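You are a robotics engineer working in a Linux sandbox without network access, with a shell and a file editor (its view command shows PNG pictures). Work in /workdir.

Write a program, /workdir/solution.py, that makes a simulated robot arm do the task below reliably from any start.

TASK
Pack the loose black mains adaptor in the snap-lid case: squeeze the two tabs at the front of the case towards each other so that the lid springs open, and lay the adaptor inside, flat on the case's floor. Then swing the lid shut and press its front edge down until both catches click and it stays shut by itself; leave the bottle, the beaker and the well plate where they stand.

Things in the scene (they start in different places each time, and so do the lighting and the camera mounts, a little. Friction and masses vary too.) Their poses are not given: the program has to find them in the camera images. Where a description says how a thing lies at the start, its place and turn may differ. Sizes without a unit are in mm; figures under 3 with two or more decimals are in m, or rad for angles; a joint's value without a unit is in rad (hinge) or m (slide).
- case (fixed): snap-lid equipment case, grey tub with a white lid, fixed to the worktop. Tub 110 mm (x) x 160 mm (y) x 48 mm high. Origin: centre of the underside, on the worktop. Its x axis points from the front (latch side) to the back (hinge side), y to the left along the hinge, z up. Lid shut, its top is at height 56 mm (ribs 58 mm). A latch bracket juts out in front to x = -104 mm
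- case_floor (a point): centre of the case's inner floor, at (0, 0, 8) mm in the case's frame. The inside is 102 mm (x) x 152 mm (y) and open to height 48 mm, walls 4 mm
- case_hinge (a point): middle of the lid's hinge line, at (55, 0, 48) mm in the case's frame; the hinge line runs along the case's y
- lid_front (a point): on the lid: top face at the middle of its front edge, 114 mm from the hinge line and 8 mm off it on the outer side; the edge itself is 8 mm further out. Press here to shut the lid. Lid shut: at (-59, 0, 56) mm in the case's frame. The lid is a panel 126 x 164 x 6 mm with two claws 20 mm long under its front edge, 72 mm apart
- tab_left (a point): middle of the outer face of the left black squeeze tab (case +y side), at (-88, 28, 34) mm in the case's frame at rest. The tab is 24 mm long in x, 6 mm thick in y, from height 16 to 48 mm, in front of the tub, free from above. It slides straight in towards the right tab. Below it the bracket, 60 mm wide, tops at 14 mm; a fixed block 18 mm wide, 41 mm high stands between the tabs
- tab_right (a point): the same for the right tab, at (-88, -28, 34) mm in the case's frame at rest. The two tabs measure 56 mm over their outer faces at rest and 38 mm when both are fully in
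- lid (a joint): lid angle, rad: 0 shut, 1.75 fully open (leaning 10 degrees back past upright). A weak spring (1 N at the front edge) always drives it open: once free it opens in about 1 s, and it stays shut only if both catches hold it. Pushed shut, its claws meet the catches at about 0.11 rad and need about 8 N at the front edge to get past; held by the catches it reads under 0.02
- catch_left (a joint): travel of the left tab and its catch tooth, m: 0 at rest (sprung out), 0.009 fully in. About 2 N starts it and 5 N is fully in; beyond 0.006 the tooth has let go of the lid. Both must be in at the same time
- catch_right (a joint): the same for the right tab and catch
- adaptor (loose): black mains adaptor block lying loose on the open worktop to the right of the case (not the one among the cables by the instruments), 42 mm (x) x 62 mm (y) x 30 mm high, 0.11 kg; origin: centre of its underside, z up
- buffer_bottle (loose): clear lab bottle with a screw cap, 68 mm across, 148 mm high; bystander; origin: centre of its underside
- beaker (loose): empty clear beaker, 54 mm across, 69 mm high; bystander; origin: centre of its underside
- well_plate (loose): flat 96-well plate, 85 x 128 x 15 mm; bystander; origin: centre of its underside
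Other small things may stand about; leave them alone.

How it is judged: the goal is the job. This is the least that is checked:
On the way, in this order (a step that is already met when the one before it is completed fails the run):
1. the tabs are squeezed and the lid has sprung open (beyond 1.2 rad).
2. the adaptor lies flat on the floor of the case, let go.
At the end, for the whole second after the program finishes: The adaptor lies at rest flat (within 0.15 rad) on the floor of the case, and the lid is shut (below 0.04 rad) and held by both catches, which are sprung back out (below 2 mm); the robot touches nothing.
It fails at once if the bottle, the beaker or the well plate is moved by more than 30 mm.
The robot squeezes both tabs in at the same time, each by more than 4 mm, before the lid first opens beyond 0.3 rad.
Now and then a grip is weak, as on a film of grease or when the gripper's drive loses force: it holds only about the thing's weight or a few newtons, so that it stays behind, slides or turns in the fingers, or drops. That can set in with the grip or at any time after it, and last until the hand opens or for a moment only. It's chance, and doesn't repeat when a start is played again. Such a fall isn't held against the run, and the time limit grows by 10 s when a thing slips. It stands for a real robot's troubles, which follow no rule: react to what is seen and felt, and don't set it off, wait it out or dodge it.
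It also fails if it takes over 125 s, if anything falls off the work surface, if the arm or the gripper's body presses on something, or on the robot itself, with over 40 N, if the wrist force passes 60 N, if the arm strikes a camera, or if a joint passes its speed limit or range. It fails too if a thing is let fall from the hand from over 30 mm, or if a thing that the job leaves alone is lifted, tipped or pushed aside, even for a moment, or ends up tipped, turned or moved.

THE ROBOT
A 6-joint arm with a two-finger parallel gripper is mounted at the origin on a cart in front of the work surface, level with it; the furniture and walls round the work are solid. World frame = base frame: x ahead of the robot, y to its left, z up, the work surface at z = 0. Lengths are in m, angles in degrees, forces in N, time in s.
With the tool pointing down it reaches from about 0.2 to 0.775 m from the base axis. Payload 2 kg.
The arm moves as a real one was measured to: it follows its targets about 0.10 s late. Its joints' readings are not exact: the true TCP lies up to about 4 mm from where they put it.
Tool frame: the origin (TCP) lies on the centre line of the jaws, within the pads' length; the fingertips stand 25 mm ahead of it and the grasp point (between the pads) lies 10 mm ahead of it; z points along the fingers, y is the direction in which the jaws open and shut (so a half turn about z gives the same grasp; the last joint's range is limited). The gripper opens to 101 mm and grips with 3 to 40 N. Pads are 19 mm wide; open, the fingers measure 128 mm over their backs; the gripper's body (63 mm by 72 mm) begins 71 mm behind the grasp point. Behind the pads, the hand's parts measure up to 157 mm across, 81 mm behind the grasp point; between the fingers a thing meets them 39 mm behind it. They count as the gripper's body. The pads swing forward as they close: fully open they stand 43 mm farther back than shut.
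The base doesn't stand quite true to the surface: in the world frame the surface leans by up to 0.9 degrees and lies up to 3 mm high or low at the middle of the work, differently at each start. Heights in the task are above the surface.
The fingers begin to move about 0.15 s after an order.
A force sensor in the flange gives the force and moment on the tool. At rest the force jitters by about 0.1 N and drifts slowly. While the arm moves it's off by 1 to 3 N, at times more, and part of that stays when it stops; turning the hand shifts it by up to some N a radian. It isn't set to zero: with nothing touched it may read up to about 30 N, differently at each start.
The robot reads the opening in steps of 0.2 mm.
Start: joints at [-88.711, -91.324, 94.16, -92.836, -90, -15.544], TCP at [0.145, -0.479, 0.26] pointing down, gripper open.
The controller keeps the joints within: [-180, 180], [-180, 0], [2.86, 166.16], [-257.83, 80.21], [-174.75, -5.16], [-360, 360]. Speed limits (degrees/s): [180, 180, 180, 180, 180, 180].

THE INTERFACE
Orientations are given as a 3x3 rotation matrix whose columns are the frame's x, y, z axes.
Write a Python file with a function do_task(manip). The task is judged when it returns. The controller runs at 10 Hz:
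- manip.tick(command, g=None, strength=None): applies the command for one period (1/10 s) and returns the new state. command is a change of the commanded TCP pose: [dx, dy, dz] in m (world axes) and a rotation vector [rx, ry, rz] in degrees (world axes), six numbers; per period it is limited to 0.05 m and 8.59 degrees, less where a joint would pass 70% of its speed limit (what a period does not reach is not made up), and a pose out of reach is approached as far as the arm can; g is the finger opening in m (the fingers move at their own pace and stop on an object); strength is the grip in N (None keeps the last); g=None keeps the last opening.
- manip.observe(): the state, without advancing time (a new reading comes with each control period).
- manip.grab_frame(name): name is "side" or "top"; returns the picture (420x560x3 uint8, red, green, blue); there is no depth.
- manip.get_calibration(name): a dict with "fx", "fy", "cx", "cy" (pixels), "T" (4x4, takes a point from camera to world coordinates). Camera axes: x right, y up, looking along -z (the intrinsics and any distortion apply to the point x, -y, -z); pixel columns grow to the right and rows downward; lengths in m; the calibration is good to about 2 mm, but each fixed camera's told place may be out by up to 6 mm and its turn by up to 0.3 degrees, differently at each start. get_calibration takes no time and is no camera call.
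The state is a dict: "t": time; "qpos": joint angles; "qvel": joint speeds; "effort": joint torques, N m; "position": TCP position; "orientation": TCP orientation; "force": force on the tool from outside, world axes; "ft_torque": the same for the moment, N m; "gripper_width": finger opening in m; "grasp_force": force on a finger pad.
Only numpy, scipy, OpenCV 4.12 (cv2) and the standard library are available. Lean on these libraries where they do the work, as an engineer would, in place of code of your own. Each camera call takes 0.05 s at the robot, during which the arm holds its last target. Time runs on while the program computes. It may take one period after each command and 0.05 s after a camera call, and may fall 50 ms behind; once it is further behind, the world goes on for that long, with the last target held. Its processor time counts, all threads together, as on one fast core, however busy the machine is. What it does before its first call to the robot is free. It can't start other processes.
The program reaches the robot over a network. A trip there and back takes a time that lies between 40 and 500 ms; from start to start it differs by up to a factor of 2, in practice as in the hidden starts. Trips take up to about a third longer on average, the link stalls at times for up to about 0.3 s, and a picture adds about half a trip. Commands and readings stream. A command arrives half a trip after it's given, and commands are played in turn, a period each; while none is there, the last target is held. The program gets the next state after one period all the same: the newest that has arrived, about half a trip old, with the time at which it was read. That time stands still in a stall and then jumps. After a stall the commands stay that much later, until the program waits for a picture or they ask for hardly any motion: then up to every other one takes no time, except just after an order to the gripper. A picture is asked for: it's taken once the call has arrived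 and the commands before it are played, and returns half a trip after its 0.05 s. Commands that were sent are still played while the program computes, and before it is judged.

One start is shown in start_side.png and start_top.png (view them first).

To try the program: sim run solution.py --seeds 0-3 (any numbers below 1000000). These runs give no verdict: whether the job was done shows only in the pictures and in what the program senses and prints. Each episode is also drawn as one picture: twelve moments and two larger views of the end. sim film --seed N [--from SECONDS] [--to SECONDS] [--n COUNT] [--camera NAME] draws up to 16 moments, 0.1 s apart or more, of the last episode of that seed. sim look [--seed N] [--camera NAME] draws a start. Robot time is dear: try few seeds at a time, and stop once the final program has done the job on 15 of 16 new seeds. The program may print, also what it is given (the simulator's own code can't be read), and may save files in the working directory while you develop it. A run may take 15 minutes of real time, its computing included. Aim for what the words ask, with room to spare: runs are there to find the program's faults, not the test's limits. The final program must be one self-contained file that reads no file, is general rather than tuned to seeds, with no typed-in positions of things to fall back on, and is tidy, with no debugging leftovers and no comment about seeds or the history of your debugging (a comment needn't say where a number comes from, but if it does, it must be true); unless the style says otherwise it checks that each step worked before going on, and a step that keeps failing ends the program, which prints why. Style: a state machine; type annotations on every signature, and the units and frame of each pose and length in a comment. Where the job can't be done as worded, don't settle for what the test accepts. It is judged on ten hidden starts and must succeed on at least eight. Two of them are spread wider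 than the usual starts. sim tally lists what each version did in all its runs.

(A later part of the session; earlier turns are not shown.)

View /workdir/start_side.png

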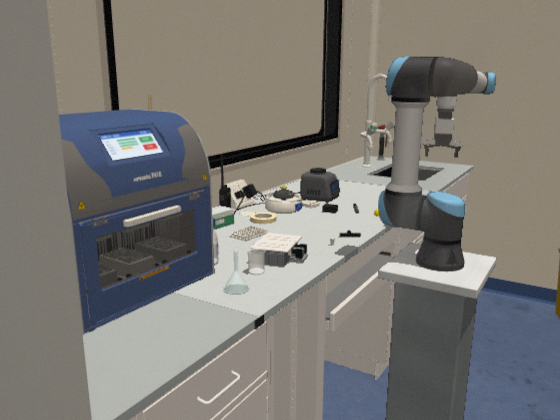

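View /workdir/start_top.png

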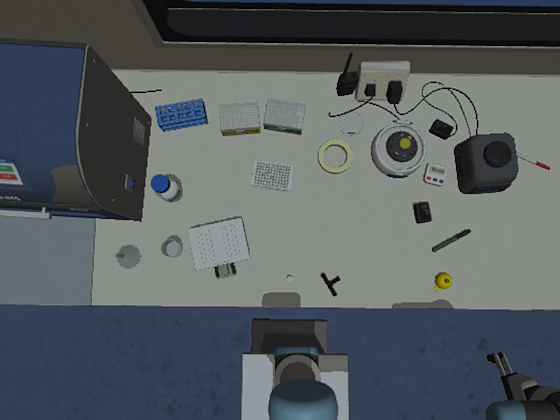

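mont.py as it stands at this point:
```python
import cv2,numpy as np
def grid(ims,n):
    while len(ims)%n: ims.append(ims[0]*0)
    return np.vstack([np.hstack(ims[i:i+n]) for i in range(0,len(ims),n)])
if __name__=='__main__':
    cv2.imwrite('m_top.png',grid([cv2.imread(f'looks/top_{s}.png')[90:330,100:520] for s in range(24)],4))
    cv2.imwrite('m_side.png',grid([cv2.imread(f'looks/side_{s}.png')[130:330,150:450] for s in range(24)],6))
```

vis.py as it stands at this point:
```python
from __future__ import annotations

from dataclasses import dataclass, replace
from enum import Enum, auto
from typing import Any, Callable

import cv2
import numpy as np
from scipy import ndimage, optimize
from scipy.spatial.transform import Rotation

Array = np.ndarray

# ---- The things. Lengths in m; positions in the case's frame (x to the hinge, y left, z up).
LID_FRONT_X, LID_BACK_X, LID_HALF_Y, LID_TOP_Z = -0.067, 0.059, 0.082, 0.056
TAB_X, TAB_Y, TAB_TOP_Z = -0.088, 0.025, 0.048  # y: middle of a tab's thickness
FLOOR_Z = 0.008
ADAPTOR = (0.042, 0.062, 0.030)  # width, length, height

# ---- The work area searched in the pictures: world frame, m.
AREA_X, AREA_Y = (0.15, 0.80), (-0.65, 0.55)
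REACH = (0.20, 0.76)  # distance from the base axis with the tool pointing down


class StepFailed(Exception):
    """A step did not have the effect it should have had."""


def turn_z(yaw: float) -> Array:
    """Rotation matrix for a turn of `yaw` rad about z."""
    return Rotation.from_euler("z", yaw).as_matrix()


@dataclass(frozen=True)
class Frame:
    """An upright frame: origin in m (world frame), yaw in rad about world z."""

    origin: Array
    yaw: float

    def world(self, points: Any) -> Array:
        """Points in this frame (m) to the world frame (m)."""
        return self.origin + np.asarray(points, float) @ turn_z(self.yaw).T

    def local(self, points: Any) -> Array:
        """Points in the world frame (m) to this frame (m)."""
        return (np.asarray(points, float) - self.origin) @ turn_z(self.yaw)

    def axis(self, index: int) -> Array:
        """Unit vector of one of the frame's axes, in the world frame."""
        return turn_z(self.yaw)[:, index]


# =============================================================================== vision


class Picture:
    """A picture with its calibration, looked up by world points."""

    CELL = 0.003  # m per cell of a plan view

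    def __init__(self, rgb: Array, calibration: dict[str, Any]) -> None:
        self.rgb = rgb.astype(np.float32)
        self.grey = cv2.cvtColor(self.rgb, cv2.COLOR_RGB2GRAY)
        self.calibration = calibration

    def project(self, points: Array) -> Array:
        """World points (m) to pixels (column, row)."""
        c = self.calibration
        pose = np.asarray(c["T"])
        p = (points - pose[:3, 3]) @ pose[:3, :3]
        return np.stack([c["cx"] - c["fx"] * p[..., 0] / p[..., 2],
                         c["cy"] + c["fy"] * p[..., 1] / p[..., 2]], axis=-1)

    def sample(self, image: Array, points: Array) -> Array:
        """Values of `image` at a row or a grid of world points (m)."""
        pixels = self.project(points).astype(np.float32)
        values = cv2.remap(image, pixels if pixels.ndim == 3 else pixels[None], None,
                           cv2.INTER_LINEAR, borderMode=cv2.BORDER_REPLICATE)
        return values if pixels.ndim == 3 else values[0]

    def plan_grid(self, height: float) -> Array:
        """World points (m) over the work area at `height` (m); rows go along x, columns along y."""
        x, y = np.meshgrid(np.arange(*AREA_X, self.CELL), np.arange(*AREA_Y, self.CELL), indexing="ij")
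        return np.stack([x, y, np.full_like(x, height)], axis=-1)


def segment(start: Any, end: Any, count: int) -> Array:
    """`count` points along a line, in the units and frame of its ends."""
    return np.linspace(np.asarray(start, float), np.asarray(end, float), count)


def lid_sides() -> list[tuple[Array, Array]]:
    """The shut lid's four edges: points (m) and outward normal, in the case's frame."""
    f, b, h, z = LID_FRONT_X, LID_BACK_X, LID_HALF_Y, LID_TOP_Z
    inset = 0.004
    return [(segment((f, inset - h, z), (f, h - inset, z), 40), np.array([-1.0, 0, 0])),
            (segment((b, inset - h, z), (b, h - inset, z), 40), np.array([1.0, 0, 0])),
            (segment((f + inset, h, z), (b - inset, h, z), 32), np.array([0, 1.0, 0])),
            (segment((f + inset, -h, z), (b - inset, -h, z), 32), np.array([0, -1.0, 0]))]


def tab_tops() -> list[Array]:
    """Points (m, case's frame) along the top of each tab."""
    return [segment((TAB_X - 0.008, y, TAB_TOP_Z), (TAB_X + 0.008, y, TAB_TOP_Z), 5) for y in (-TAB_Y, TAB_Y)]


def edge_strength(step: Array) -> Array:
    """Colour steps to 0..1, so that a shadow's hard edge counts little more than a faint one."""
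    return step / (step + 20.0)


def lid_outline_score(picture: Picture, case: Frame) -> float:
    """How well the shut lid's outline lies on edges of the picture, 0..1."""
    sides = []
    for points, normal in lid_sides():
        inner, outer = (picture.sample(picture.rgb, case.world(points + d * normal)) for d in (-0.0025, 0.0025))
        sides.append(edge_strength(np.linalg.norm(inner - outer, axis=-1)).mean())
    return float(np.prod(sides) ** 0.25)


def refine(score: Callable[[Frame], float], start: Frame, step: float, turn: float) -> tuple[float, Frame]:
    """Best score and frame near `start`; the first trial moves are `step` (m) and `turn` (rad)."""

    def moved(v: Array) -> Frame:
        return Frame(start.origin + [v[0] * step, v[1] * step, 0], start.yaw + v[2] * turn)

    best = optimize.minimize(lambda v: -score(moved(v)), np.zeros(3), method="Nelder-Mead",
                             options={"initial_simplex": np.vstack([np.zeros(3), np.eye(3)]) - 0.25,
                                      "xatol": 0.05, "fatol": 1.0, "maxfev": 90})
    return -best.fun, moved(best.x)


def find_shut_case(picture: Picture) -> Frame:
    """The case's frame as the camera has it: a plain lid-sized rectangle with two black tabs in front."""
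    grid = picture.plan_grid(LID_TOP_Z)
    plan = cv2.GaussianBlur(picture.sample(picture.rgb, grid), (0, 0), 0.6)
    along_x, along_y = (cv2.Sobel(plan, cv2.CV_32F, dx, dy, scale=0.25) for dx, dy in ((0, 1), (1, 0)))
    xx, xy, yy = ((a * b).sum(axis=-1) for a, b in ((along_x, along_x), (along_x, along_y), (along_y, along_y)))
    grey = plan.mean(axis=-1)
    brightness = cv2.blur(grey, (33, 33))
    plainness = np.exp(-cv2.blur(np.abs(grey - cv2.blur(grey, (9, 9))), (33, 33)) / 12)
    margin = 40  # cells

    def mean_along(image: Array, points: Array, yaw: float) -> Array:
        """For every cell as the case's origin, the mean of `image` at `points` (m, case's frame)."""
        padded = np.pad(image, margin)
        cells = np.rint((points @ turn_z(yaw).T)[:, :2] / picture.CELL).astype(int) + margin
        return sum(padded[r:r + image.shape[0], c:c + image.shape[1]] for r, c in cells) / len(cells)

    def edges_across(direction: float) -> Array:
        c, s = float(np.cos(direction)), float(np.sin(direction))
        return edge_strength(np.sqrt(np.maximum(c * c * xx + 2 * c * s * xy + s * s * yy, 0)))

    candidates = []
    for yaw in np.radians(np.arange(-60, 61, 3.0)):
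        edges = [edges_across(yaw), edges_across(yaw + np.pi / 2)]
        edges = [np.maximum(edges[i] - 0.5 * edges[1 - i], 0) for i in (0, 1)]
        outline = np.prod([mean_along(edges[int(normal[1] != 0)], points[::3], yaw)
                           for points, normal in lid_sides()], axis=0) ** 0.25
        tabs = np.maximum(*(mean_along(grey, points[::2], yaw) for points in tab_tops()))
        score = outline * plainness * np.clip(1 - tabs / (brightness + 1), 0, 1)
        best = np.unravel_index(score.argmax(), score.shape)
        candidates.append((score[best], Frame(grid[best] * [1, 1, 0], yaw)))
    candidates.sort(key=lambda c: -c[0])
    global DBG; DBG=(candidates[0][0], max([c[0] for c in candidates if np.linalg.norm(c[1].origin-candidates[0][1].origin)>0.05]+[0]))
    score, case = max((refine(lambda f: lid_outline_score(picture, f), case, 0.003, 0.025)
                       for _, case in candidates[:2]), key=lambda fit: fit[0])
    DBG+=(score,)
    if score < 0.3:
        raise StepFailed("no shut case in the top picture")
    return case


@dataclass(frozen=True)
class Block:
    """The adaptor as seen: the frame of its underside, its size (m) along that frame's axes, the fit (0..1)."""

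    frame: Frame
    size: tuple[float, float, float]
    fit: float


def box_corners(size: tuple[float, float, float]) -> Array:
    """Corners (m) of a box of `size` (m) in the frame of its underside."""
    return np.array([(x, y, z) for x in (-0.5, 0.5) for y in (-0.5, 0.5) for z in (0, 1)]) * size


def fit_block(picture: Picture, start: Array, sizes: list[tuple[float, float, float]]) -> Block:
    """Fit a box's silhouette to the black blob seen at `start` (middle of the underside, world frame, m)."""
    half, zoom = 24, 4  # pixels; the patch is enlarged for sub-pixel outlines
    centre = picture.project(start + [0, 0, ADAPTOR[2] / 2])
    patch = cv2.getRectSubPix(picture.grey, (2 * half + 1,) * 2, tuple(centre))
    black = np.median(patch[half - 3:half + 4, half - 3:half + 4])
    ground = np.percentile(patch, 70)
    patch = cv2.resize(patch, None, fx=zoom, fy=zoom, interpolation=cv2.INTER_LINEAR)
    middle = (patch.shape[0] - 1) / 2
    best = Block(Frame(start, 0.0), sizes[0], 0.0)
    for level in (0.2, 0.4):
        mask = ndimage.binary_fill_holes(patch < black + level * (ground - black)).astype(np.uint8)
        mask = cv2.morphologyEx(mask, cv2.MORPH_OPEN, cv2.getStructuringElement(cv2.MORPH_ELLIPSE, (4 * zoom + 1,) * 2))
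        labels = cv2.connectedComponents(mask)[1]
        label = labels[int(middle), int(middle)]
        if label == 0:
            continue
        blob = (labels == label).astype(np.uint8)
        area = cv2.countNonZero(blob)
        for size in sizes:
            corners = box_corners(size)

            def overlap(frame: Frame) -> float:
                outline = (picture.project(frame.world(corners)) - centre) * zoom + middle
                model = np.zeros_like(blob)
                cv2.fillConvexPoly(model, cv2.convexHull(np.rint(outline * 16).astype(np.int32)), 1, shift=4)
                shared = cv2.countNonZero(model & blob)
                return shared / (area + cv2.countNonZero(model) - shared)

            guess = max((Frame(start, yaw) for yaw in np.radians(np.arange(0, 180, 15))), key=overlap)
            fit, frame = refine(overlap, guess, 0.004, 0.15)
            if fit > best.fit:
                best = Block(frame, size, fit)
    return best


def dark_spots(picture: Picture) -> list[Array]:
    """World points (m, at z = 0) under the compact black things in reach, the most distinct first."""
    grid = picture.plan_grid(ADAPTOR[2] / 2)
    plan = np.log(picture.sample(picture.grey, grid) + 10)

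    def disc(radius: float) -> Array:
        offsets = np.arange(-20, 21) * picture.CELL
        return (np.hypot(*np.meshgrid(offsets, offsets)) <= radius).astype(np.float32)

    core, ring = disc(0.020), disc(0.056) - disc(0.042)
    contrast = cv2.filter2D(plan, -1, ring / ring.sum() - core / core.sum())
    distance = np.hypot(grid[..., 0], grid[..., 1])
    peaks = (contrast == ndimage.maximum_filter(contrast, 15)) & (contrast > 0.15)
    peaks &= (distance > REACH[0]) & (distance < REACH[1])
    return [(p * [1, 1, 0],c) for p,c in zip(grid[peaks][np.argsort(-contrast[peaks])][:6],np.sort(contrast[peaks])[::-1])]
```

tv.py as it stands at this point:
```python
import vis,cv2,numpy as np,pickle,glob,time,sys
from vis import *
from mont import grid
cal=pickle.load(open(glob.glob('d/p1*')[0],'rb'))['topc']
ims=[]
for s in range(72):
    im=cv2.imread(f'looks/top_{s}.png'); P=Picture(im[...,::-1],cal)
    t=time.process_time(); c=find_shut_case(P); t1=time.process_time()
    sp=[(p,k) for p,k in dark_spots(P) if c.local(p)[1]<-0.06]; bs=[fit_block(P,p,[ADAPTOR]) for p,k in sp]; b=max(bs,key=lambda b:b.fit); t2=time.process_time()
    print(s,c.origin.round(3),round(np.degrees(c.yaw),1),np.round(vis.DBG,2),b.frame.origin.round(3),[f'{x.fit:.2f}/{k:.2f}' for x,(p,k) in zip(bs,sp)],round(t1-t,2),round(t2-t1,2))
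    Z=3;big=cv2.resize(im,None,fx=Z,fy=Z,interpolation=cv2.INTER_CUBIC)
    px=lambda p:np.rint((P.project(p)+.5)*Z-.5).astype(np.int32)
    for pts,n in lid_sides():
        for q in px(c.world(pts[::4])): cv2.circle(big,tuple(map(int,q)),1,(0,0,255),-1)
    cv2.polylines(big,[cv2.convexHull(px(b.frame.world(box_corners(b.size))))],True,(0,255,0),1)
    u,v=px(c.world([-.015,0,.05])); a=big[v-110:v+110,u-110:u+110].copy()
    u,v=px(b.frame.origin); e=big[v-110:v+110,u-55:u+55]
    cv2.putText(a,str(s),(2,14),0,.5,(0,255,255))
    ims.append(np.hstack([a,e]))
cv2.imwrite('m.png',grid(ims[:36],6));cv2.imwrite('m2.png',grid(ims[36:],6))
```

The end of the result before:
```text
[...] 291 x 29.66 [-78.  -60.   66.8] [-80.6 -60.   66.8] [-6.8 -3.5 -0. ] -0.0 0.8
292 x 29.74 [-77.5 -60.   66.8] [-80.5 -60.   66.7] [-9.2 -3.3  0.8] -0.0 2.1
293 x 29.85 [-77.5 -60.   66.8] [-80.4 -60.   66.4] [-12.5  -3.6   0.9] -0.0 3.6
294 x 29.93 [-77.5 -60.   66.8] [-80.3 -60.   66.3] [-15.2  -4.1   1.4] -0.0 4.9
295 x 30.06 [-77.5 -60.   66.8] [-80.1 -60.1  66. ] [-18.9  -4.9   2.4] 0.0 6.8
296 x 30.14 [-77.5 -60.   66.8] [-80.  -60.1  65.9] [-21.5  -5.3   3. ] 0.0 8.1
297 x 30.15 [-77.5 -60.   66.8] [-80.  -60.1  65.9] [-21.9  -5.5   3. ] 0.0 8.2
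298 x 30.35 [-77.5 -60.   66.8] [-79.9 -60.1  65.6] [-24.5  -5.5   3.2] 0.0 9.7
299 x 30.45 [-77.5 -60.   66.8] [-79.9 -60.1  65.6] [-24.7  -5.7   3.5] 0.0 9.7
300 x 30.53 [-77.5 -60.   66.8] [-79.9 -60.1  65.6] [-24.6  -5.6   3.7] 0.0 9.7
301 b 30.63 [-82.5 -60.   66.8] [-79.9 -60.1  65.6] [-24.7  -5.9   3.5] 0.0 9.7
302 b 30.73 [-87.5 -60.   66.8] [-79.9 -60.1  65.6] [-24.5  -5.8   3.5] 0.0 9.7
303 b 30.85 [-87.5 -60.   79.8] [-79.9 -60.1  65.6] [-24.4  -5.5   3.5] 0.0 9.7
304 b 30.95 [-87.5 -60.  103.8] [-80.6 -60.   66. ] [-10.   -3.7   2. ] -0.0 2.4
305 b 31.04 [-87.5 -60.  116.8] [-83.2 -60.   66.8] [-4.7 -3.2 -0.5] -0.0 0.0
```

```bash
cd /workdir; cat > solution.py <<'E'
"""Pack the mains adaptor in the snap-lid case.

The top camera finds the case and the adaptor. It can be a centimetre out, so the hand then feels
for the fixed case and corrects everything the camera reports by the difference. A state machine
(see `Job`) opens the lid, puts the adaptor in and shuts the lid, checking each step.

Lengths are in m, angles in rad, forces in N. The world frame is the robot's base frame. The case's
frame has its origin under the middle of the tub, x towards the hinge, y to the left and z up.
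"""

from __future__ import annotations

from collections import Counter
from dataclasses import dataclass, replace
from enum import Enum, auto
from typing import Any, Callable

import cv2
import numpy as np
from scipy import ndimage, optimize
from scipy.spatial.transform import Rotation

Array = np.ndarray
Size = tuple[float, float, float]  # m along a thing's own x, y, z

UP = np.array([0.0, 0.0, 1.0])

# The case: m, in the case's frame.
LID_FRONT_X, LID_BACK_X, LID_HALF_Y, LID_TOP_Z = -0.067, 0.059, 0.082, 0.056
LID_SPOT = np.array([-0.052, 0.0, LID_TOP_Z])  # where the fingertips press the shut lid
HINGE = np.array([0.055, 0.0, 0.048])
LID_OUTER_FACE = 0.008  # off the hinge line
LID_OPEN_ANGLE = 1.75  # rad
TAB_X, TAB_Y, TAB_TOP_Z = -0.088, 0.025, 0.048  # y: middle of a tab's thickness
TABS_SQUEEZED = 0.038  # over both tabs, fully in
INSIDE_HALF_X, INSIDE_HALF_Y, FLOOR_Z, RIM_Z = 0.051, 0.076, 0.008, 0.048
BRACKET = ((-0.104, -0.030, 0.0), (-0.055, 0.030, RIM_Z))  # boxes: lowest and highest corner
OPEN_LID = ((0.050, -LID_HALF_Y, RIM_Z), (0.085, LID_HALF_Y, 0.172))
WALLS = [((-0.055, y, 0.0), (0.055, y + 0.004, RIM_Z)) for y in (-0.080, 0.076)] + \
        [((x, -0.080, 0.0), (x + 0.004, 0.080, RIM_Z)) for x in (-0.055, 0.051)]

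# The adaptor's size (m) in each way it can lie, the shorter level side first.
FLAT: Size = (0.042, 0.062, 0.030)
ON_SIDE: Size = (0.030, 0.062, 0.042)
ON_END: Size = (0.030, 0.042, 0.062)

# The hand: m, in the tool frame.
TIP_AHEAD = 0.025  # shut fingertips ahead of the TCP
PAD_HALF_WIDTH = 0.0095
FINGER_THICKNESS = 0.014
FINGER_LINK, FINGER_LINK_OFFSET = 0.055, 0.003  # the link a pad swings on, and its sideways reach when shut
MAX_OPENING = 0.100
GIVE_DOWN, GIVE_SIDEWAYS = 0.00026, 0.00004  # m/N by which the TCP's reading runs on past a contact

# The part of the worktop that is searched, and the heights of the TCP on the way: m, world frame.
AREA_X, AREA_Y = (0.15, 0.80), (-0.65, 0.55)
REACH = (0.20, 0.76)  # from the base axis
TRAVEL_Z = 0.225  # the fingertips clear the open lid

MAX_FAILURES = 4  # of any one state


class StepFailed(Exception):
    """A step did not have the effect it should have had."""


def turn_z(yaw: float) -> Array:
    """Rotation matrix for a turn of `yaw` (rad) about z."""
    c, s = np.cos(yaw), np.sin(yaw)
    return np.array([[c, -s, 0], [s, c, 0], [0, 0, 1]])


def nearest_half_turn(yaw: float, reference: float) -> float:
    """`yaw` plus the whole number of half turns that brings it nearest to `reference` (rad)."""
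    return yaw - np.pi * round((yaw - reference) / np.pi)


@dataclass(frozen=True)
class Frame:
    """An upright frame: origin in m (world frame), yaw in rad about world z."""

    origin: Array
    yaw: float

    def world(self, points: Any) -> Array:
        """Points in this frame (m) to the world frame (m)."""
        return self.origin + np.asarray(points, float) @ turn_z(self.yaw).T

    def local(self, points: Any) -> Array:
        """Points in the world frame (m) to this frame (m)."""
        return (np.asarray(points, float) - self.origin) @ turn_z(self.yaw)

    def axis(self, index: int) -> Array:
        """Unit vector of one of the frame's axes, in the world frame."""
        return turn_z(self.yaw)[:, index]

    def shifted(self, offset: Array) -> Frame:
        """This frame moved by `offset` (m, world frame)."""
        return Frame(self.origin + offset, self.yaw)


# ------------------------------------------------------------------------------------- vision


class Picture:
    """A picture with its calibration, looked up by world points."""

    CELL = 0.003  # m per cell of a plan view

    def __init__(self, rgb: Array, calibration: dict[str, Any]) -> None:
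        self.rgb = rgb.astype(np.float32)
        self.grey = cv2.cvtColor(self.rgb, cv2.COLOR_RGB2GRAY)
        self.calibration = calibration

    def project(self, points: Array) -> Array:
        """World points (m) to pixels (column, row)."""
        c = self.calibration
        pose = np.asarray(c["T"])
        p = (points - pose[:3, 3]) @ pose[:3, :3]
        return np.stack([c["cx"] - c["fx"] * p[..., 0] / p[..., 2],
                         c["cy"] + c["fy"] * p[..., 1] / p[..., 2]], axis=-1)

    def sample(self, image: Array, points: Array) -> Array:
        """Values of `image` at a grid of world points (m)."""
        return cv2.remap(image, self.project(points).astype(np.float32), None, cv2.INTER_LINEAR,
                         borderMode=cv2.BORDER_REPLICATE)


def level_grid(x_range: tuple[float, float], y_range: tuple[float, float], z: float) -> Array:
    """Points (m) a cell apart at height `z`, in the frame of the ranges; rows go along x, columns along y."""
    x, y = np.meshgrid(np.arange(*x_range, Picture.CELL), np.arange(*y_range, Picture.CELL), indexing="ij")
    return np.stack([x, y, np.full_like(x, z)], axis=-1)


def lid_sides() -> list[tuple[Array, Array]]:
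    """The shut lid's four edges: points (m) and outward normal, in the case's frame."""
    front, back, half, z = LID_FRONT_X, LID_BACK_X, LID_HALF_Y, LID_TOP_Z
    inset = 0.005
    return [(np.linspace((x, inset - half, z), (x, half - inset, z), 40), np.array([sign, 0.0, 0.0]))
            for x, sign in ((front, -1), (back, 1))] + \
           [(np.linspace((front + inset, sign * half, z), (back - inset, sign * half, z), 32), np.array([0.0, sign, 0.0]))
            for sign in (-1, 1)]


def case_candidates(picture: Picture) -> list[Frame]:
    """Rough frames of the places most like a plain, light, lid-sized rectangle with two black tabs in front."""
    grid = level_grid(AREA_X, AREA_Y, LID_TOP_Z)
    plan = cv2.GaussianBlur(picture.sample(picture.rgb, grid), (0, 0), 0.6)
    d_x, d_y = (cv2.Sobel(plan, cv2.CV_32F, *order, scale=0.25) for order in ((0, 1), (1, 0)))
    xx, xy, yy = ((a * b).sum(axis=-1) for a, b in ((d_x, d_x), (d_x, d_y), (d_y, d_y)))
    grey = plan.mean(axis=-1)
    brightness = cv2.blur(grey, (33, 33)) + 1
    lid_like = np.exp(-cv2.blur(np.abs(grey - cv2.blur(grey, (9, 9))), (33, 33)) / 12)
    lid_like *= np.minimum(brightness / np.median(grey), 1) ** 2
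    tabs = [np.linspace((TAB_X - 0.008, y, 0), (TAB_X + 0.008, y, 0), 3) for y in (-TAB_Y, TAB_Y)]

    def mean_along(image: Array, points: Array, yaw: float) -> Array:
        """For every cell as the case's origin, the mean of `image` at `points` (m, case's frame)."""
        margin = 40  # cells
        padded = np.pad(image, margin)
        cells = np.rint((points @ turn_z(yaw).T)[:, :2] / picture.CELL).astype(int) + margin
        return sum(padded[r:r + image.shape[0], c:c + image.shape[1]] for r, c in cells) / len(cells)

    def edges_across(direction: float) -> Array:
        """Edge strength, 0..1; it saturates, so a shadow's hard edge counts little more than a faint one."""
        c, s = float(np.cos(direction)), float(np.sin(direction))
        step = np.sqrt(np.maximum(c * c * xx + 2 * c * s * xy + s * s * yy, 0))
        return step / (step + 20)

    found = []
    for yaw in np.radians(np.arange(-60, 61, 3)):
        edges = [edges_across(yaw), edges_across(yaw + np.pi / 2)]
        edges = [np.maximum(edges[i] - 0.5 * edges[1 - i], 0) for i in (0, 1)]
        outline = np.prod([mean_along(edges[int(normal[1] != 0)], points[::3], yaw)
                           for points, normal in lid_sides()], axis=0) ** 0.25
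        tab_grey = np.maximum(*(mean_along(grey, points, yaw) for points in tabs))
        score = outline * lid_like * np.clip(1 - tab_grey / brightness, 0, 1)
        best = np.unravel_index(score.argmax(), score.shape)
        found.append((score[best], Frame(grid[best] * [1, 1, 0], yaw)))
    found.sort(key=lambda item: -item[0])
    distinct: list[Frame] = []
    for _, frame in found:
        if all(np.linalg.norm(frame.origin - other.origin) > 0.02 for other in distinct):
            distinct.append(frame)
    return distinct[:4]


def fit_lid(picture: Picture, case: Frame) -> tuple[float, Frame]:
    """Move `case` onto where the shut lid's colour ends; also gives the share of its outline found there."""
    points = np.vstack([p for p, _ in lid_sides()])
    normals = np.vstack([np.tile(n, (len(p), 1)) for p, n in lid_sides()])
    offsets = np.arange(-0.009, 0.0091, 0.0005)  # m outwards from an edge
    share = 0.0
    for _ in range(3):
        rays = case.world(points[:, None] + normals[:, None] * offsets[:, None])
        colours = picture.sample(picture.rgb, rays)
        change = np.linalg.norm(colours - colours[:, :4].mean(axis=1, keepdims=True), axis=-1)
        changed = change > np.maximum(0.45 * change.max(axis=1, keepdims=True), 10)
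        seen = changed.any(axis=1)
        if seen.sum() < 20:
            return 0.0, case
        edge = rays[np.arange(len(rays)), changed.argmax(axis=1)][seen]

        def misfit(v: Array) -> Array:
            """Distances (m) of the edge points from a lid at x, y, yaw that is grown by v[3]."""
            local = Frame(np.array([v[0], v[1], 0.0]), v[2]).local(edge)
            return ((local - points[seen]) * normals[seen]).sum(axis=1) - v[3]

        fit = optimize.least_squares(misfit, [*case.origin[:2], case.yaw, 0.0], loss="soft_l1", f_scale=0.001)
        case = Frame(np.array([fit.x[0], fit.x[1], 0.0]), fit.x[2])
        share = (np.abs(fit.fun) < 0.002).sum() / len(points) if abs(fit.x[3]) < 0.003 else 0.0
    return share, case


def find_shut_case(picture: Picture) -> Frame:
    """The case's frame as the camera has it."""
    share, case = max((fit_lid(picture, c) for c in case_candidates(picture)), key=lambda fit: fit[0])
    if share < 0.5:
        raise StepFailed("no shut case in the top picture")
    return case


def lid_looks_shut(picture: Picture, shut: Picture, case: Frame) -> bool:
    """Whether the lid's place looks as it does in `shut`; `case` is the frame as the camera has it."""
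    points = case.world(level_grid((LID_FRONT_X, LID_BACK_X), (-LID_HALF_Y, LID_HALF_Y), LID_TOP_Z))
    now, then = (p.sample(p.grey, points) for p in (picture, shut))
    print("DBG lid", np.mean(np.abs(now - then) > 0.12 * then))
    return bool(np.mean(np.abs(now - then) > 0.12 * then) < 0.3)


@dataclass(frozen=True)
class Block:
    """The adaptor as seen: the frame of its underside, its size along that frame's axes, the fit (0..1)."""

    frame: Frame
    size: Size
    fit: float


def box_corners(size: Size) -> Array:
    """Corners (m) of a box in the frame of its underside."""
    return np.array([(x, y, z) for x in (-0.5, 0.5) for y in (-0.5, 0.5) for z in (0, 1)]) * size


def fit_block(picture: Picture, start: Array, sizes: list[Size]) -> Block:
    """Fit a box's silhouette to the black blob that stands at about `start` (m, world frame)."""
    half, zoom = 24, 4  # pixels; the patch is enlarged for sub-pixel outlines
    centre = picture.project(start + UP * FLAT[2] / 2)
    patch = cv2.getRectSubPix(picture.grey, (2 * half + 1,) * 2, tuple(centre))
    black = np.median(patch[half - 3:half + 4, half - 3:half + 4])
    ground = np.percentile(patch, 70)
    patch = cv2.resize(patch, None, fx=zoom, fy=zoom, interpolation=cv2.INTER_LINEAR)
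    middle = (patch.shape[0] - 1) / 2
    brush = cv2.getStructuringElement(cv2.MORPH_ELLIPSE, (4 * zoom + 1,) * 2)

    def overlap(blob: Array, size: Size, v: Array) -> float:
        """Intersection over union of the blob and a box moved from `start` by v (cm, cm, rad)."""
        corners = Frame(start + [v[0] / 100, v[1] / 100, 0], v[2]).world(box_corners(size))
        outline = (picture.project(corners) - centre) * zoom + middle
        model = np.zeros_like(blob)
        cv2.fillConvexPoly(model, cv2.convexHull(np.rint(outline * 16).astype(np.int32)), 1, shift=4)
        return cv2.countNonZero(model & blob) / cv2.countNonZero(model | blob)

    best = Block(Frame(start, 0.0), sizes[0], 0.0)
    for level in (0.2, 0.45):  # the lower level keeps out a shadow that touches the adaptor
        mask = ndimage.binary_fill_holes(patch < black + level * (ground - black)).astype(np.uint8)
        labels = cv2.connectedComponents(cv2.morphologyEx(mask, cv2.MORPH_OPEN, brush))[1]
        label = labels[int(middle), int(middle)]
        if label == 0:
            continue
        blob = (labels == label).astype(np.uint8)
        for size in sizes:
            guess = max((np.array([0, 0, yaw]) for yaw in np.radians(np.arange(0, 180, 15))),
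                        key=lambda v: overlap(blob, size, v))
            fit = optimize.minimize(lambda v: -overlap(blob, size, v), guess, method="Nelder-Mead", options={
                "initial_simplex": guess + np.vstack([np.zeros(3), np.diag([0.4, 0.4, 0.15])]),
                "xatol": 0.01, "fatol": 0.002, "maxfev": 90})
            if -fit.fun > best.fit:
                best = Block(Frame(start + [fit.x[0] / 100, fit.x[1] / 100, 0], fit.x[2]), size, -fit.fun)
    return best


def is_inside(case: Frame, point: Array) -> bool:
    """Whether a world point (m) is over the case's floor."""
    x, y, _ = case.local(point)
    return bool(abs(x) < INSIDE_HALF_X and abs(y) < INSIDE_HALF_Y)


def find_adaptor(picture: Picture, case: Frame, sizes: list[Size]) -> Block:
    """The black block within reach, on the worktop or in the case; all frames as the camera has them."""
    grid = level_grid(AREA_X, AREA_Y, FLAT[2] / 2)
    plan = np.log(picture.sample(picture.grey, grid) + 10)
    radius = np.hypot(*np.mgrid[-20:21, -20:21]) * picture.CELL
    core, ring = radius <= 0.018, (radius > 0.042) & (radius <= 0.056)
    contrast = cv2.filter2D(plan, -1, ring / ring.sum() - core / core.sum())
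    distance = np.hypot(grid[..., 0], grid[..., 1])
    on_latch = np.all((case.local(grid) > BRACKET[0]) & (case.local(grid) < BRACKET[1]), axis=-1)
    contrast[(distance < REACH[0]) | (distance > REACH[1]) | on_latch] = 0
    peaks = (contrast == ndimage.maximum_filter(contrast, 15)) & (contrast > 0.25)
    found = []
    for index in np.argsort(-contrast[peaks])[:5]:
        spot = grid[peaks][index] * [1, 1, 0]
        block = fit_block(picture, spot + UP * FLOOR_Z * is_inside(case, spot), sizes)
        print("DBG spot", case.local(spot).round(3), round(block.fit, 2), round(contrast[peaks][index], 2), block.size)
        if block.fit > 0.7 and abs(case.local(block.frame.origin)[:2] - [TAB_X, 0]).max() > 0.015:
            return block
    raise StepFailed("no adaptor in the top picture")


# ------------------------------------------------------------------------------------- motion


def tip_reach(opening: float) -> float:
    """How far (m) the fingertips stand ahead of the TCP at a finger opening (m)."""
    return TIP_AHEAD - FINGER_LINK + float(np.sqrt(FINGER_LINK ** 2 - (FINGER_LINK_OFFSET + opening / 2) ** 2))


@dataclass(frozen=True)
class Pose:
    """A pose of the TCP: position in m (world frame); the fingers point down, the tool's x axis at
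    `yaw` (rad) from world x, and are then swung by `lean` (rad) about the jaw axis towards that x axis."""

    position: Array
    yaw: float
    lean: float = 0.0

    @staticmethod
    def with_tips_at(tips: Array, yaw: float, lean: float = 0.0, opening: float = 0.0) -> Pose:
        """The pose that has the point between the fingertips at `tips` (m, world frame) at `opening` (m)."""
        fingers = Pose(tips, yaw, lean).rotation().as_matrix()[:, 2]
        return Pose(tips - fingers * tip_reach(opening), yaw, lean)

    def rotation(self) -> Rotation:
        """The tool frame's orientation in the world frame."""
        return Rotation.from_euler("ZYX", [self.yaw, -self.lean, np.pi])

    def shifted(self, offset: Array) -> Pose:
        """This pose moved by `offset` (m, world frame)."""
        return replace(self, position=self.position + offset)

    def at_height(self, z: float) -> Pose:
        """This pose with the TCP at height `z` (m, world frame)."""
        return self.shifted(UP * (z - self.position[2]))


class Arm:
    """Moves the hand smoothly, and feels for things allowing for the delay on the link."""

    PERIOD = 0.1  # s
    SPEED, TURN_SPEED = 0.42, 1.1  # m/s, rad/s
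    RAMP = 5  # periods from rest to full speed
    TOUCH_FORCE = 3.0  # N

    def __init__(self, manip: Any) -> None:
        self.manip = manip
        self.state = manip.observe()
        tool_x = np.asarray(self.state["orientation"])[:, 0]
        self.target = Pose(np.array(self.state["position"]), float(np.arctan2(tool_x[1], tool_x[0])))
        self.least_opening: float | None = None  # m; set while carrying, below it the load is gone

    @property
    def position(self) -> Array:
        """The TCP as last read: m, world frame."""
        return np.asarray(self.state["position"])

    @property
    def force(self) -> Array:
        """The wrist force as last read, with its unknown offset: N, world frame."""
        return np.asarray(self.state["force"])

    @property
    def opening(self) -> float:
        """The finger opening as last read: m."""
        return self.state["gripper_width"]

    def tick(self, pose: Pose | None = None, opening: float | None = None, strength: float | None = None) -> None:
        """Command `pose`, or the last one, for a period; optionally a finger opening (m) and strength (N)."""
        pose = pose or self.target
        turn = (pose.rotation() * self.target.rotation().inv()).as_rotvec(degrees=True)
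        self.state = self.manip.tick([*(pose.position - self.target.position), *turn], opening, strength)
        self.target = pose
        if self.least_opening is not None and self.opening < self.least_opening:
            self.least_opening = None
            raise StepFailed("the adaptor slipped out of the fingers")

    def next_reading(self) -> None:
        """Hold still until a newer reading has come."""
        then = self.state["t"]
        for _ in range(10):
            self.tick()
            if self.state["t"] > then + self.PERIOD / 3:
                return

    def move(self, *poses: Pose, speed: float = SPEED) -> None:
        """Go through `poses` in straight lines, with slightly rounded corners, at up to `speed` (m/s)."""
        knots = np.array([[*p.position, p.yaw, p.lean] for p in (self.target, *poses)])
        legs = np.diff(knots, axis=0)
        durations = np.maximum(np.linalg.norm(legs[:, :3], axis=1) / speed,
                               np.linalg.norm(legs[:, 3:], axis=1) / self.TURN_SPEED)
        times = np.concatenate([[0], np.cumsum(durations + 1e-6)])
        count = int(np.ceil(times[-1] / self.PERIOD))
        progress = np.cumsum(np.convolve(np.ones(count) / count, np.ones(self.RAMP) / self.RAMP))
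        for share in progress:
            knot = np.array([np.interp(share * times[-1], times, column) for column in knots.T])
            self.tick(Pose(knot[:3], knot[3], knot[4]))

    def settle(self, tolerance: float = 0.0007) -> None:
        """Wait until the readings show the hand at rest within `tolerance` (m) of its target."""
        for _ in range(25):
            before = self.position
            self.next_reading()
            if (np.linalg.norm(self.position - before) < 0.0002
                    and np.linalg.norm(self.position - self.target.position) < tolerance):
                return
        raise StepFailed("the hand did not get to where it was sent")

    def set_fingers(self, opening: float, strength: float) -> None:
        """Order an opening (m) with `strength` (N) and wait until the fingers are there or have stopped."""
        start = self.opening
        self.tick(opening=opening, strength=strength)
        for _ in range(25):
            before = self.opening
            self.next_reading()
            stopped = abs(self.opening - before) < 0.0003 and abs(self.opening - start) > 0.002
            if stopped or abs(self.opening - opening) < 0.001:
                return

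    def feel(self, direction: Array, distance: float, lead: float, limit: float = TOUCH_FORCE) -> float:
        """Advance along `direction` (world frame) by up to `distance` (m), until it resists with `limit` (N).

        The target is kept within `lead` (m) of the last reading, which bounds the force whatever the
        delay. Returns the resisting force (N) with the hand at rest.
        """
        self.settle()
        start, unloaded = self.target, self.force
        travelled = resistance = 0.0
        for _ in range(200):
            if travelled >= distance or (unloaded - self.force) @ direction > limit:
                self.settle(tolerance=0.005)
                resistance = float((unloaded - self.force) @ direction)
                if travelled >= distance or resistance > limit:
                    return resistance
            room = lead - (self.target.position - self.position) @ direction
            travelled = min(travelled + np.clip(room, 0, lead / 3.5), distance)
            self.tick(start.shifted(direction * travelled))
        raise StepFailed("the hand makes no headway")

    def touch(self, direction: Array, distance: float, what: str) -> Array:
        """Feel for `what` along `direction` for `distance` (m); the TCP (m, world frame) at first contact."""
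        downwards = direction @ UP < -0.5
        resistance = self.feel(direction, distance, lead=0.0045 if downwards else 0.003)
        if resistance < self.TOUCH_FORCE:
            raise StepFailed(f"felt nothing where {what} should be")
        print("DBG touch", what, round(resistance, 1))
        return self.position - direction * resistance * (GIVE_DOWN if downwards else GIVE_SIDEWAYS)

    def rise(self, z: float = TRAVEL_Z) -> Pose:
        """The pose straight above the present target, with the TCP no lower than `z` (m, world frame)."""
        return self.target.at_height(max(z, self.target.position[2]))


def hand_clearance(case: Frame, tips: Array, yaw: float, opening: float) -> float:
    """Gap (m) between the open case and an upright hand at `yaw` (rad) and `opening` (m) whose
    fingertips are centred on `tips` (m, world frame)."""
    finger = opening / 2 + FINGER_THICKNESS
    outline = [(0.0, PAD_HALF_WIDTH, finger), (0.025, 0.012, finger + 0.004), (0.050, 0.015, finger + 0.018),
               (0.070, 0.020, finger + 0.022), (0.085, 0.036, 0.040), (0.120, 0.036, 0.040),
               (0.160, 0.040, 0.040)]  # height over the tips, half extent along the tool's x and y
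    points = np.array([(x * half_x, y * half_y, z) for z, half_x, half_y in outline
                       for x in (-1, 0, 1) for y in np.linspace(-1, 1, 21)])
    points = case.local(Frame(tips, yaw).world(points))
    return min(float(np.linalg.norm(points - np.clip(points, low, high), axis=1).min())
               for low, high in (BRACKET, OPEN_LID, *WALLS))


# ------------------------------------------------------------------------------------- the job


class State(Enum):
    SURVEY = auto()
    FEEL_CASE = auto()
    OPEN_LID = auto()
    FIND_ADAPTOR = auto()
    PICK = auto()
    PLACE = auto()
    SHUT_LID = auto()
    DONE = auto()


class Job:
    """The state machine. A state's method returns the next state or raises `StepFailed`."""

    first_picture: Picture  # with the lid shut
    picture: Picture  # the latest
    seen_case: Frame  # as the camera has it
    case: Frame  # as the arm has it
    block: Block  # as the arm has it
    hang: float  # m of the held adaptor below the fingertips

    def __init__(self, manip: Any) -> None:
        self.manip = manip
        self.arm = Arm(manip)
        self.lookout = self.arm.target  # the start pose, where the arm hides none of the work
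        self.lies: list[Size] = [FLAT]  # the ways the adaptor may be lying

    def run(self) -> None:
        """Step through the states; a failed state is followed by its fallback, a few times at most."""
        states: dict[State, tuple[Callable[[], State], State]] = {
            State.SURVEY: (self.survey, State.SURVEY),
            State.FEEL_CASE: (self.feel_case, State.SURVEY),
            State.OPEN_LID: (self.open_lid, State.OPEN_LID),
            State.FIND_ADAPTOR: (self.find_adaptor, State.FIND_ADAPTOR),
            State.PICK: (self.pick, State.FIND_ADAPTOR),
            State.PLACE: (self.place, State.FIND_ADAPTOR),
            State.SHUT_LID: (self.shut_lid, State.SHUT_LID),
        }
        failures: Counter[State] = Counter()
        state = State.SURVEY
        while state is not State.DONE:
            print(f"{self.arm.state['t']:6.1f} s  {state.name}")
            action, fallback = states[state]
            try:
                state = action()
            except StepFailed as reason:
                failures[state] += 1
                print(f"          {state.name} failed: {reason}")
                if failures[state] >= MAX_FAILURES:
                    print(f"Giving up: {state.name} failed {MAX_FAILURES} times, last because {reason}.")
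                    return
                self.look()
                state = fallback
        print(f"{self.arm.state['t']:6.1f} s  DONE: the adaptor is in the case and the lid stays shut")

    def look(self) -> None:
        """Take the arm out of the camera's way and take a picture."""
        if np.linalg.norm(self.arm.target.position - self.lookout.position) > 0.001:
            self.arm.move(self.arm.rise(), replace(self.lookout, yaw=self.arm.target.yaw))
        self.picture = Picture(self.manip.grab_frame("top"), self.manip.get_calibration("top"))

    def lid_is_shut(self) -> bool:
        """Whether the latest picture shows the lid shut."""
        return lid_looks_shut(self.picture, self.first_picture, self.seen_case)

    def tips_at(self, point: Any, lean: float = 0.0, opening: float = 0.0) -> Pose:
        """The pose with the jaws along the hinge and the fingertips at `point` (m, case's frame)."""
        return Pose.with_tips_at(self.case.world(point), self.case.yaw, lean, opening)

    def survey(self) -> State:
        """Find the case in a picture."""
        self.look()
        self.first_picture = self.picture
        self.case = self.seen_case = find_shut_case(self.picture)
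        return State.FEEL_CASE

    def feel_case(self) -> State:
        """Touch the lid's top and its front edge, to correct the case's height and x."""
        arm = self.arm
        arm.tick(opening=0.0, strength=20)
        above = self.tips_at(LID_SPOT + UP * 0.015)
        arm.move(above.at_height(TRAVEL_Z), above)
        top = arm.touch(-UP, 0.032, "the lid")
        self.case = self.case.shifted(UP * (top - self.tips_at(LID_SPOT).position)[2])

        forward = self.case.axis(0)
        at_edge = self.tips_at((LID_FRONT_X - PAD_HALF_WIDTH, -0.060, LID_TOP_Z - 0.010))
        before_edge = at_edge.shifted(-forward * 0.019)
        arm.move(arm.target.shifted(UP * 0.018), before_edge.shifted(UP * 0.025), before_edge, speed=0.15)
        edge = arm.touch(forward, 0.040, "the lid's front edge")
        self.case = self.case.shifted(forward * ((edge - at_edge.position) @ forward))
        clear = arm.target.shifted(-forward * 0.012)
        arm.move(clear, clear.shifted(UP * 0.030), speed=0.15)
        return State.OPEN_LID

    def open_lid(self) -> State:
        """Squeeze the tabs, centring the hand on them by feel; this also corrects the case's y."""
        arm, sideways = self.arm, self.case.axis(1)
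        lean = np.radians(10)  # keeps the gripper's body out of the lid's swing
        squeeze = self.tips_at((TAB_X + 0.001, 0.0, 0.021), lean, TABS_SQUEEZED)
        above = squeeze.shifted(UP * 0.055)
        arm.move(above.at_height(max(above.position[2], arm.target.position[2])), speed=0.3)
        arm.tick(opening=0.094, strength=20)
        arm.move(above)
        arm.set_fingers(0.094, 20)
        arm.move(squeeze, speed=0.15)
        arm.settle()
        unloaded = arm.force
        arm.set_fingers(TABS_SQUEEZED - 0.006, 12)
        for _ in range(5):
            push = (arm.force - unloaded) @ sideways
            gap = arm.opening - TABS_SQUEEZED
            print("DBG squeeze", (turn_z(self.case.yaw).T @ (arm.force - unloaded)).round(1), round(gap * 1e3, 1), arm.state["grasp_force"])
            if gap < 0.0012 or abs(push) < 1.5:
                break
            # Off centre, one tab is fully in and pushes the hand towards its own side.
            arm.move(arm.target.shifted(sideways * np.sign(push) * min(gap / 2 + abs(push) / 8000, 0.012)), speed=0.04)
            arm.settle(tolerance=0.002)
            arm.next_reading()
        squeezed = arm.opening < TABS_SQUEEZED + 0.004
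        if squeezed:
            self.case = self.case.shifted(sideways * ((arm.position - squeeze.position) @ sideways))
        print("DBG delta", (self.seen_case.local(self.case.origin) * 1e3).round(1), self.seen_case)
        arm.set_fingers(0.075, 20)
        arm.move(arm.target.shifted(UP * 0.05 - self.case.axis(0) * 0.02), speed=0.25)
        arm.tick(opening=0.0)
        arm.move(replace(arm.rise(), lean=0.0))
        self.look()
        if self.lid_is_shut():
            raise StepFailed("the lid stayed shut" if squeezed else "the tabs did not go in")
        return State.FIND_ADAPTOR

    def find_adaptor(self) -> State:
        """Find the adaptor in the latest picture and decide whether it still has to be moved."""
        seen = find_adaptor(self.picture, self.seen_case, self.lies)
        self.block = replace(seen, frame=seen.frame.shifted(self.case.origin - self.seen_case.origin))
        print("DBG block", (self.case.local(self.block.frame.origin) * 1e3).round(1), np.degrees(seen.frame.yaw - self.case.yaw).round(), seen.size, round(seen.fit, 2))
        if is_inside(self.case, self.block.frame.origin) and seen.size == FLAT:
            return State.SHUT_LID
        return State.PICK

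    def pick(self) -> State:
        """Touch the adaptor's top for its height, then grip it across whichever side leaves room."""
        arm, frame, size = self.arm, self.block.frame, self.block.size
        depth, slack = 0.021, 0.034  # m: fingertips below the top; opening beyond the adaptor
        self.lies = [FLAT, ON_SIDE, ON_END]
        top = frame.world((0, 0, size[2]))
        grips = [(size[i], nearest_half_turn(frame.yaw + (1 - i) * np.pi / 2, self.case.yaw)) for i in (0, 1)]
        width, yaw = max(grips, key=lambda g: min(
            hand_clearance(self.case, top - UP * depth, g[1], min(g[0] + slack, MAX_OPENING)), 0.010))
        arm.tick(opening=0.0, strength=20)
        above = Pose.with_tips_at(top + UP * 0.015, yaw)
        arm.move(arm.rise(), above.at_height(TRAVEL_Z), above)
        top[2] = arm.touch(-UP, 0.035, "the adaptor")[2] - TIP_AHEAD
        print("DBG top", top[2] - frame.origin[2], width)

        arm.move(Pose.with_tips_at(top + UP * 0.004, yaw))
        arm.set_fingers(min(width + slack, MAX_OPENING), 20)
        grip = Pose.with_tips_at(top - UP * depth, yaw, opening=width)
        arm.move(grip.shifted(UP * 0.008), speed=0.1)
        if arm.feel(-UP, 0.008, lead=0.008, limit=6) > 6:
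            raise StepFailed("a finger landed on something")
        arm.set_fingers(0.0, 30)
        print("DBG grip", arm.opening, arm.state["grasp_force"])
        if abs(arm.opening - width) > 0.005:
            found = arm.opening
            arm.set_fingers(min(width + slack, MAX_OPENING), 20)
            raise StepFailed(f"the fingers closed to {found * 1000:.0f} mm, not {width * 1000:.0f} mm")
        self.hang = size[2] - depth
        return State.PLACE

    def place(self) -> State:
        """Carry the adaptor over the side wall, lower it until the floor bears it, and let go."""
        arm, width = self.arm, self.arm.opening
        arm.least_opening = width - 0.006
        yaw = nearest_half_turn(self.case.yaw, arm.target.yaw)
        down = replace(self.tips_at((-0.004, 0.0, FLOOR_Z + self.hang), opening=width), yaw=yaw)
        over = down.shifted(UP * (RIM_Z - FLOOR_Z + 0.025))
        beside = over.shifted(-self.case.axis(1) * 0.160)
        arm.move(arm.rise(over.position[2]), speed=0.12)
        arm.settle()
        arm.move(beside, over, speed=0.25)
        arm.move(down.shifted(UP * 0.020), speed=0.12)
        floor = arm.touch(-UP, 0.030, "the case's floor")
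        print("DBG floor", floor[2] - down.position[2], arm.opening, arm.state["grasp_force"])
        arm.least_opening = None
        arm.move(arm.target.at_height(floor[2] - 0.001))
        arm.set_fingers(width + 0.016, 20)
        self.look()
        return State.FIND_ADAPTOR

    def shut_lid(self) -> State:
        """Hook the shut fingers behind the open lid, swing it down and press it past the catches."""
        arm = self.arm
        hook_lean = np.radians(12)  # keeps the wrist within reach behind a distant case

        def on_lid(angle: float) -> Pose:
            """The fingertips' leading edge on the lid's outer face at a lid angle (rad)."""
            share = angle / LID_OPEN_ANGLE
            radius = np.interp(share, (0, 1), (HINGE[0] - LID_SPOT[0] + PAD_HALF_WIDTH, 0.100))
            along, outwards = np.array([-np.cos(angle), 0, np.sin(angle)]), np.array([np.sin(angle), 0, np.cos(angle)])
            edge = HINGE + radius * along + LID_OUTER_FACE * outwards
            return self.tips_at(edge + [PAD_HALF_WIDTH, 0, 0], lean=hook_lean * np.clip(2 * share - 0.6, 0, 1))

        arm.tick(opening=0.0, strength=40)
        behind = on_lid(LID_OPEN_ANGLE).shifted(self.case.axis(0) * 0.022)
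        arm.move(arm.rise(), behind.at_height(TRAVEL_Z))
        arm.move(behind, speed=0.15)
        arm.move(*(on_lid(angle) for angle in np.linspace(LID_OPEN_ANGLE, 0.16, 25)), speed=0.09)
        shut = self.tips_at(LID_SPOT)
        arm.move(shut.at_height(arm.target.position[2]))
        force = arm.feel(-UP, arm.target.position[2] - shut.position[2] + 0.0045, lead=0.005, limit=22)
        gap = arm.position[2] + force * GIVE_DOWN - shut.position[2]
        print("DBG press", force, gap)
        arm.move(arm.target.shifted(UP * 0.015), speed=0.05)
        self.look()
        if not self.lid_is_shut():
            raise StepFailed(f"the lid sprang open again after a press of {force:.0f} N")
        return State.DONE


def do_task(manip: Any) -> None:
    """Pack the adaptor in the case and shut the lid."""
    Job(manip).run()
E
cat > tv.py <<'E'
import solution as S,cv2,numpy as np,pickle,glob,time,sys,io,contextlib
from solution import *
from mont import grid
cal=pickle.load(open(glob.glob('d/p1*')[0],'rb'))['topc']
ims=[]
for s in range(72):
    im=cv2.imread(f'looks/top_{s}.png'); P=Picture(im[...,::-1],cal)
    t=time.process_time(); c=find_shut_case(P); t1=time.process_time()
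    with contextlib.redirect_stdout(io.StringIO()): b=find_adaptor(P,c,[FLAT]); b3=find_adaptor(P,c,[FLAT,ON_SIDE,ON_END])
    print(s,c.origin.round(3)[:2],round(np.degrees(c.yaw),1),' '.join('%.2f'%fit_lid(P,k)[0] for k in case_candidates(P)),'|',c.local(b.frame.origin).round(3)[:2],'%.2f'%b.fit,b3.size==FLAT,round(t1-t,2))
    Z=3;big=cv2.resize(im,None,fx=Z,fy=Z,interpolation=cv2.INTER_CUBIC)
    px=lambda p:np.rint((P.project(p)+.5)*Z-.5).astype(np.int32)
    for pts,n in lid_sides():
        for q in px(c.world(pts[::4])): cv2.circle(big,tuple(map(int,q)),1,(0,0,255),-1)
    cv2.polylines(big,[cv2.convexHull(px(b.frame.world(box_corners(b.size))))],True,(0,255,0),1)
    u,v=px(c.world([-.015,0,.05])); a=big[v-110:v+110,u-110:u+110].copy()
    u,v=px(b.frame.origin); e=big[v-110:v+110,u-55:u+55]
    cv2.putText(a,str(s),(2,14),0,.5,(0,255,255))
    ims.append(np.hstack([a,e]))
cv2.imwrite('m.png',grid(ims[:36],6));cv2.imwrite('m2.png',grid(ims[36:],6))
E
python3 tv.py
cat > dev_tail.py <<'E'


import pickle as _pk, os as _os, time as _tm
_real = do_task
class _Spy:
    def __init__(s,m): s.m=m; s.log=[]; s.pics=[]
    def __getattr__(s,n): return getattr(s.m,n)
    def tick(s,c,g=None,st=None):
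        r=s.m.tick(c,g,st); s.log.append(dict(r,c=c,g=g)); return r
    def grab_frame(s,n):
        f=s.m.grab_frame(n); s.pics.append(f); return f
def do_task(manip):
    s=_Spy(manip); j=Job(s)
    try: j.run()
    finally:
        name='d/r%d.pkl'%(int(_tm.time()*10)%10**6); print('LOG',name)
        _pk.dump(dict(log=s.log,pics=s.pics,cal=manip.get_calibration('top'),case=(j.case.origin,j.case.yaw),seen=(j.seen_case.origin,j.seen_case.yaw)),open(name,'wb'))
E
```

```text
0 [0.568 0.078] -18.0 1.00 0.35 0.14 0.09 | [-0.043 -0.228] 0.90 True 0.29
1 [0.572 0.235] 15.4 1.00 0.11 0.26 0.10 | [-0.25 -0.52] 0.91 True 0.25
2 [ 0.568 -0.031] -13.4 0.99 0.00 0.11 0.00 | [-0.093 -0.149] 0.93 True 0.29
3 [0.561 0.016] 2.7 0.94 0.18 0.12 0.33 | [-0.152 -0.235] 0.87 True 0.24
4 [0.489 0.036] -13.9 1.00 0.41 0.27 0.58 | [ 0.045 -0.322] 0.88 True 0.25
Traceback (most recent call last):
  File "/workdir/tv.py", line 8, in <module>
    t=time.process_time(); c=find_shut_case(P); t1=time.process_time()
                             ~~~~~~~~~~~~~~^^^
  File "/workdir/solution.py", line 219, in find_shut_case
    raise StepFailed("no shut case in the top picture")
solution.StepFailed: no shut case in the top picture
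```

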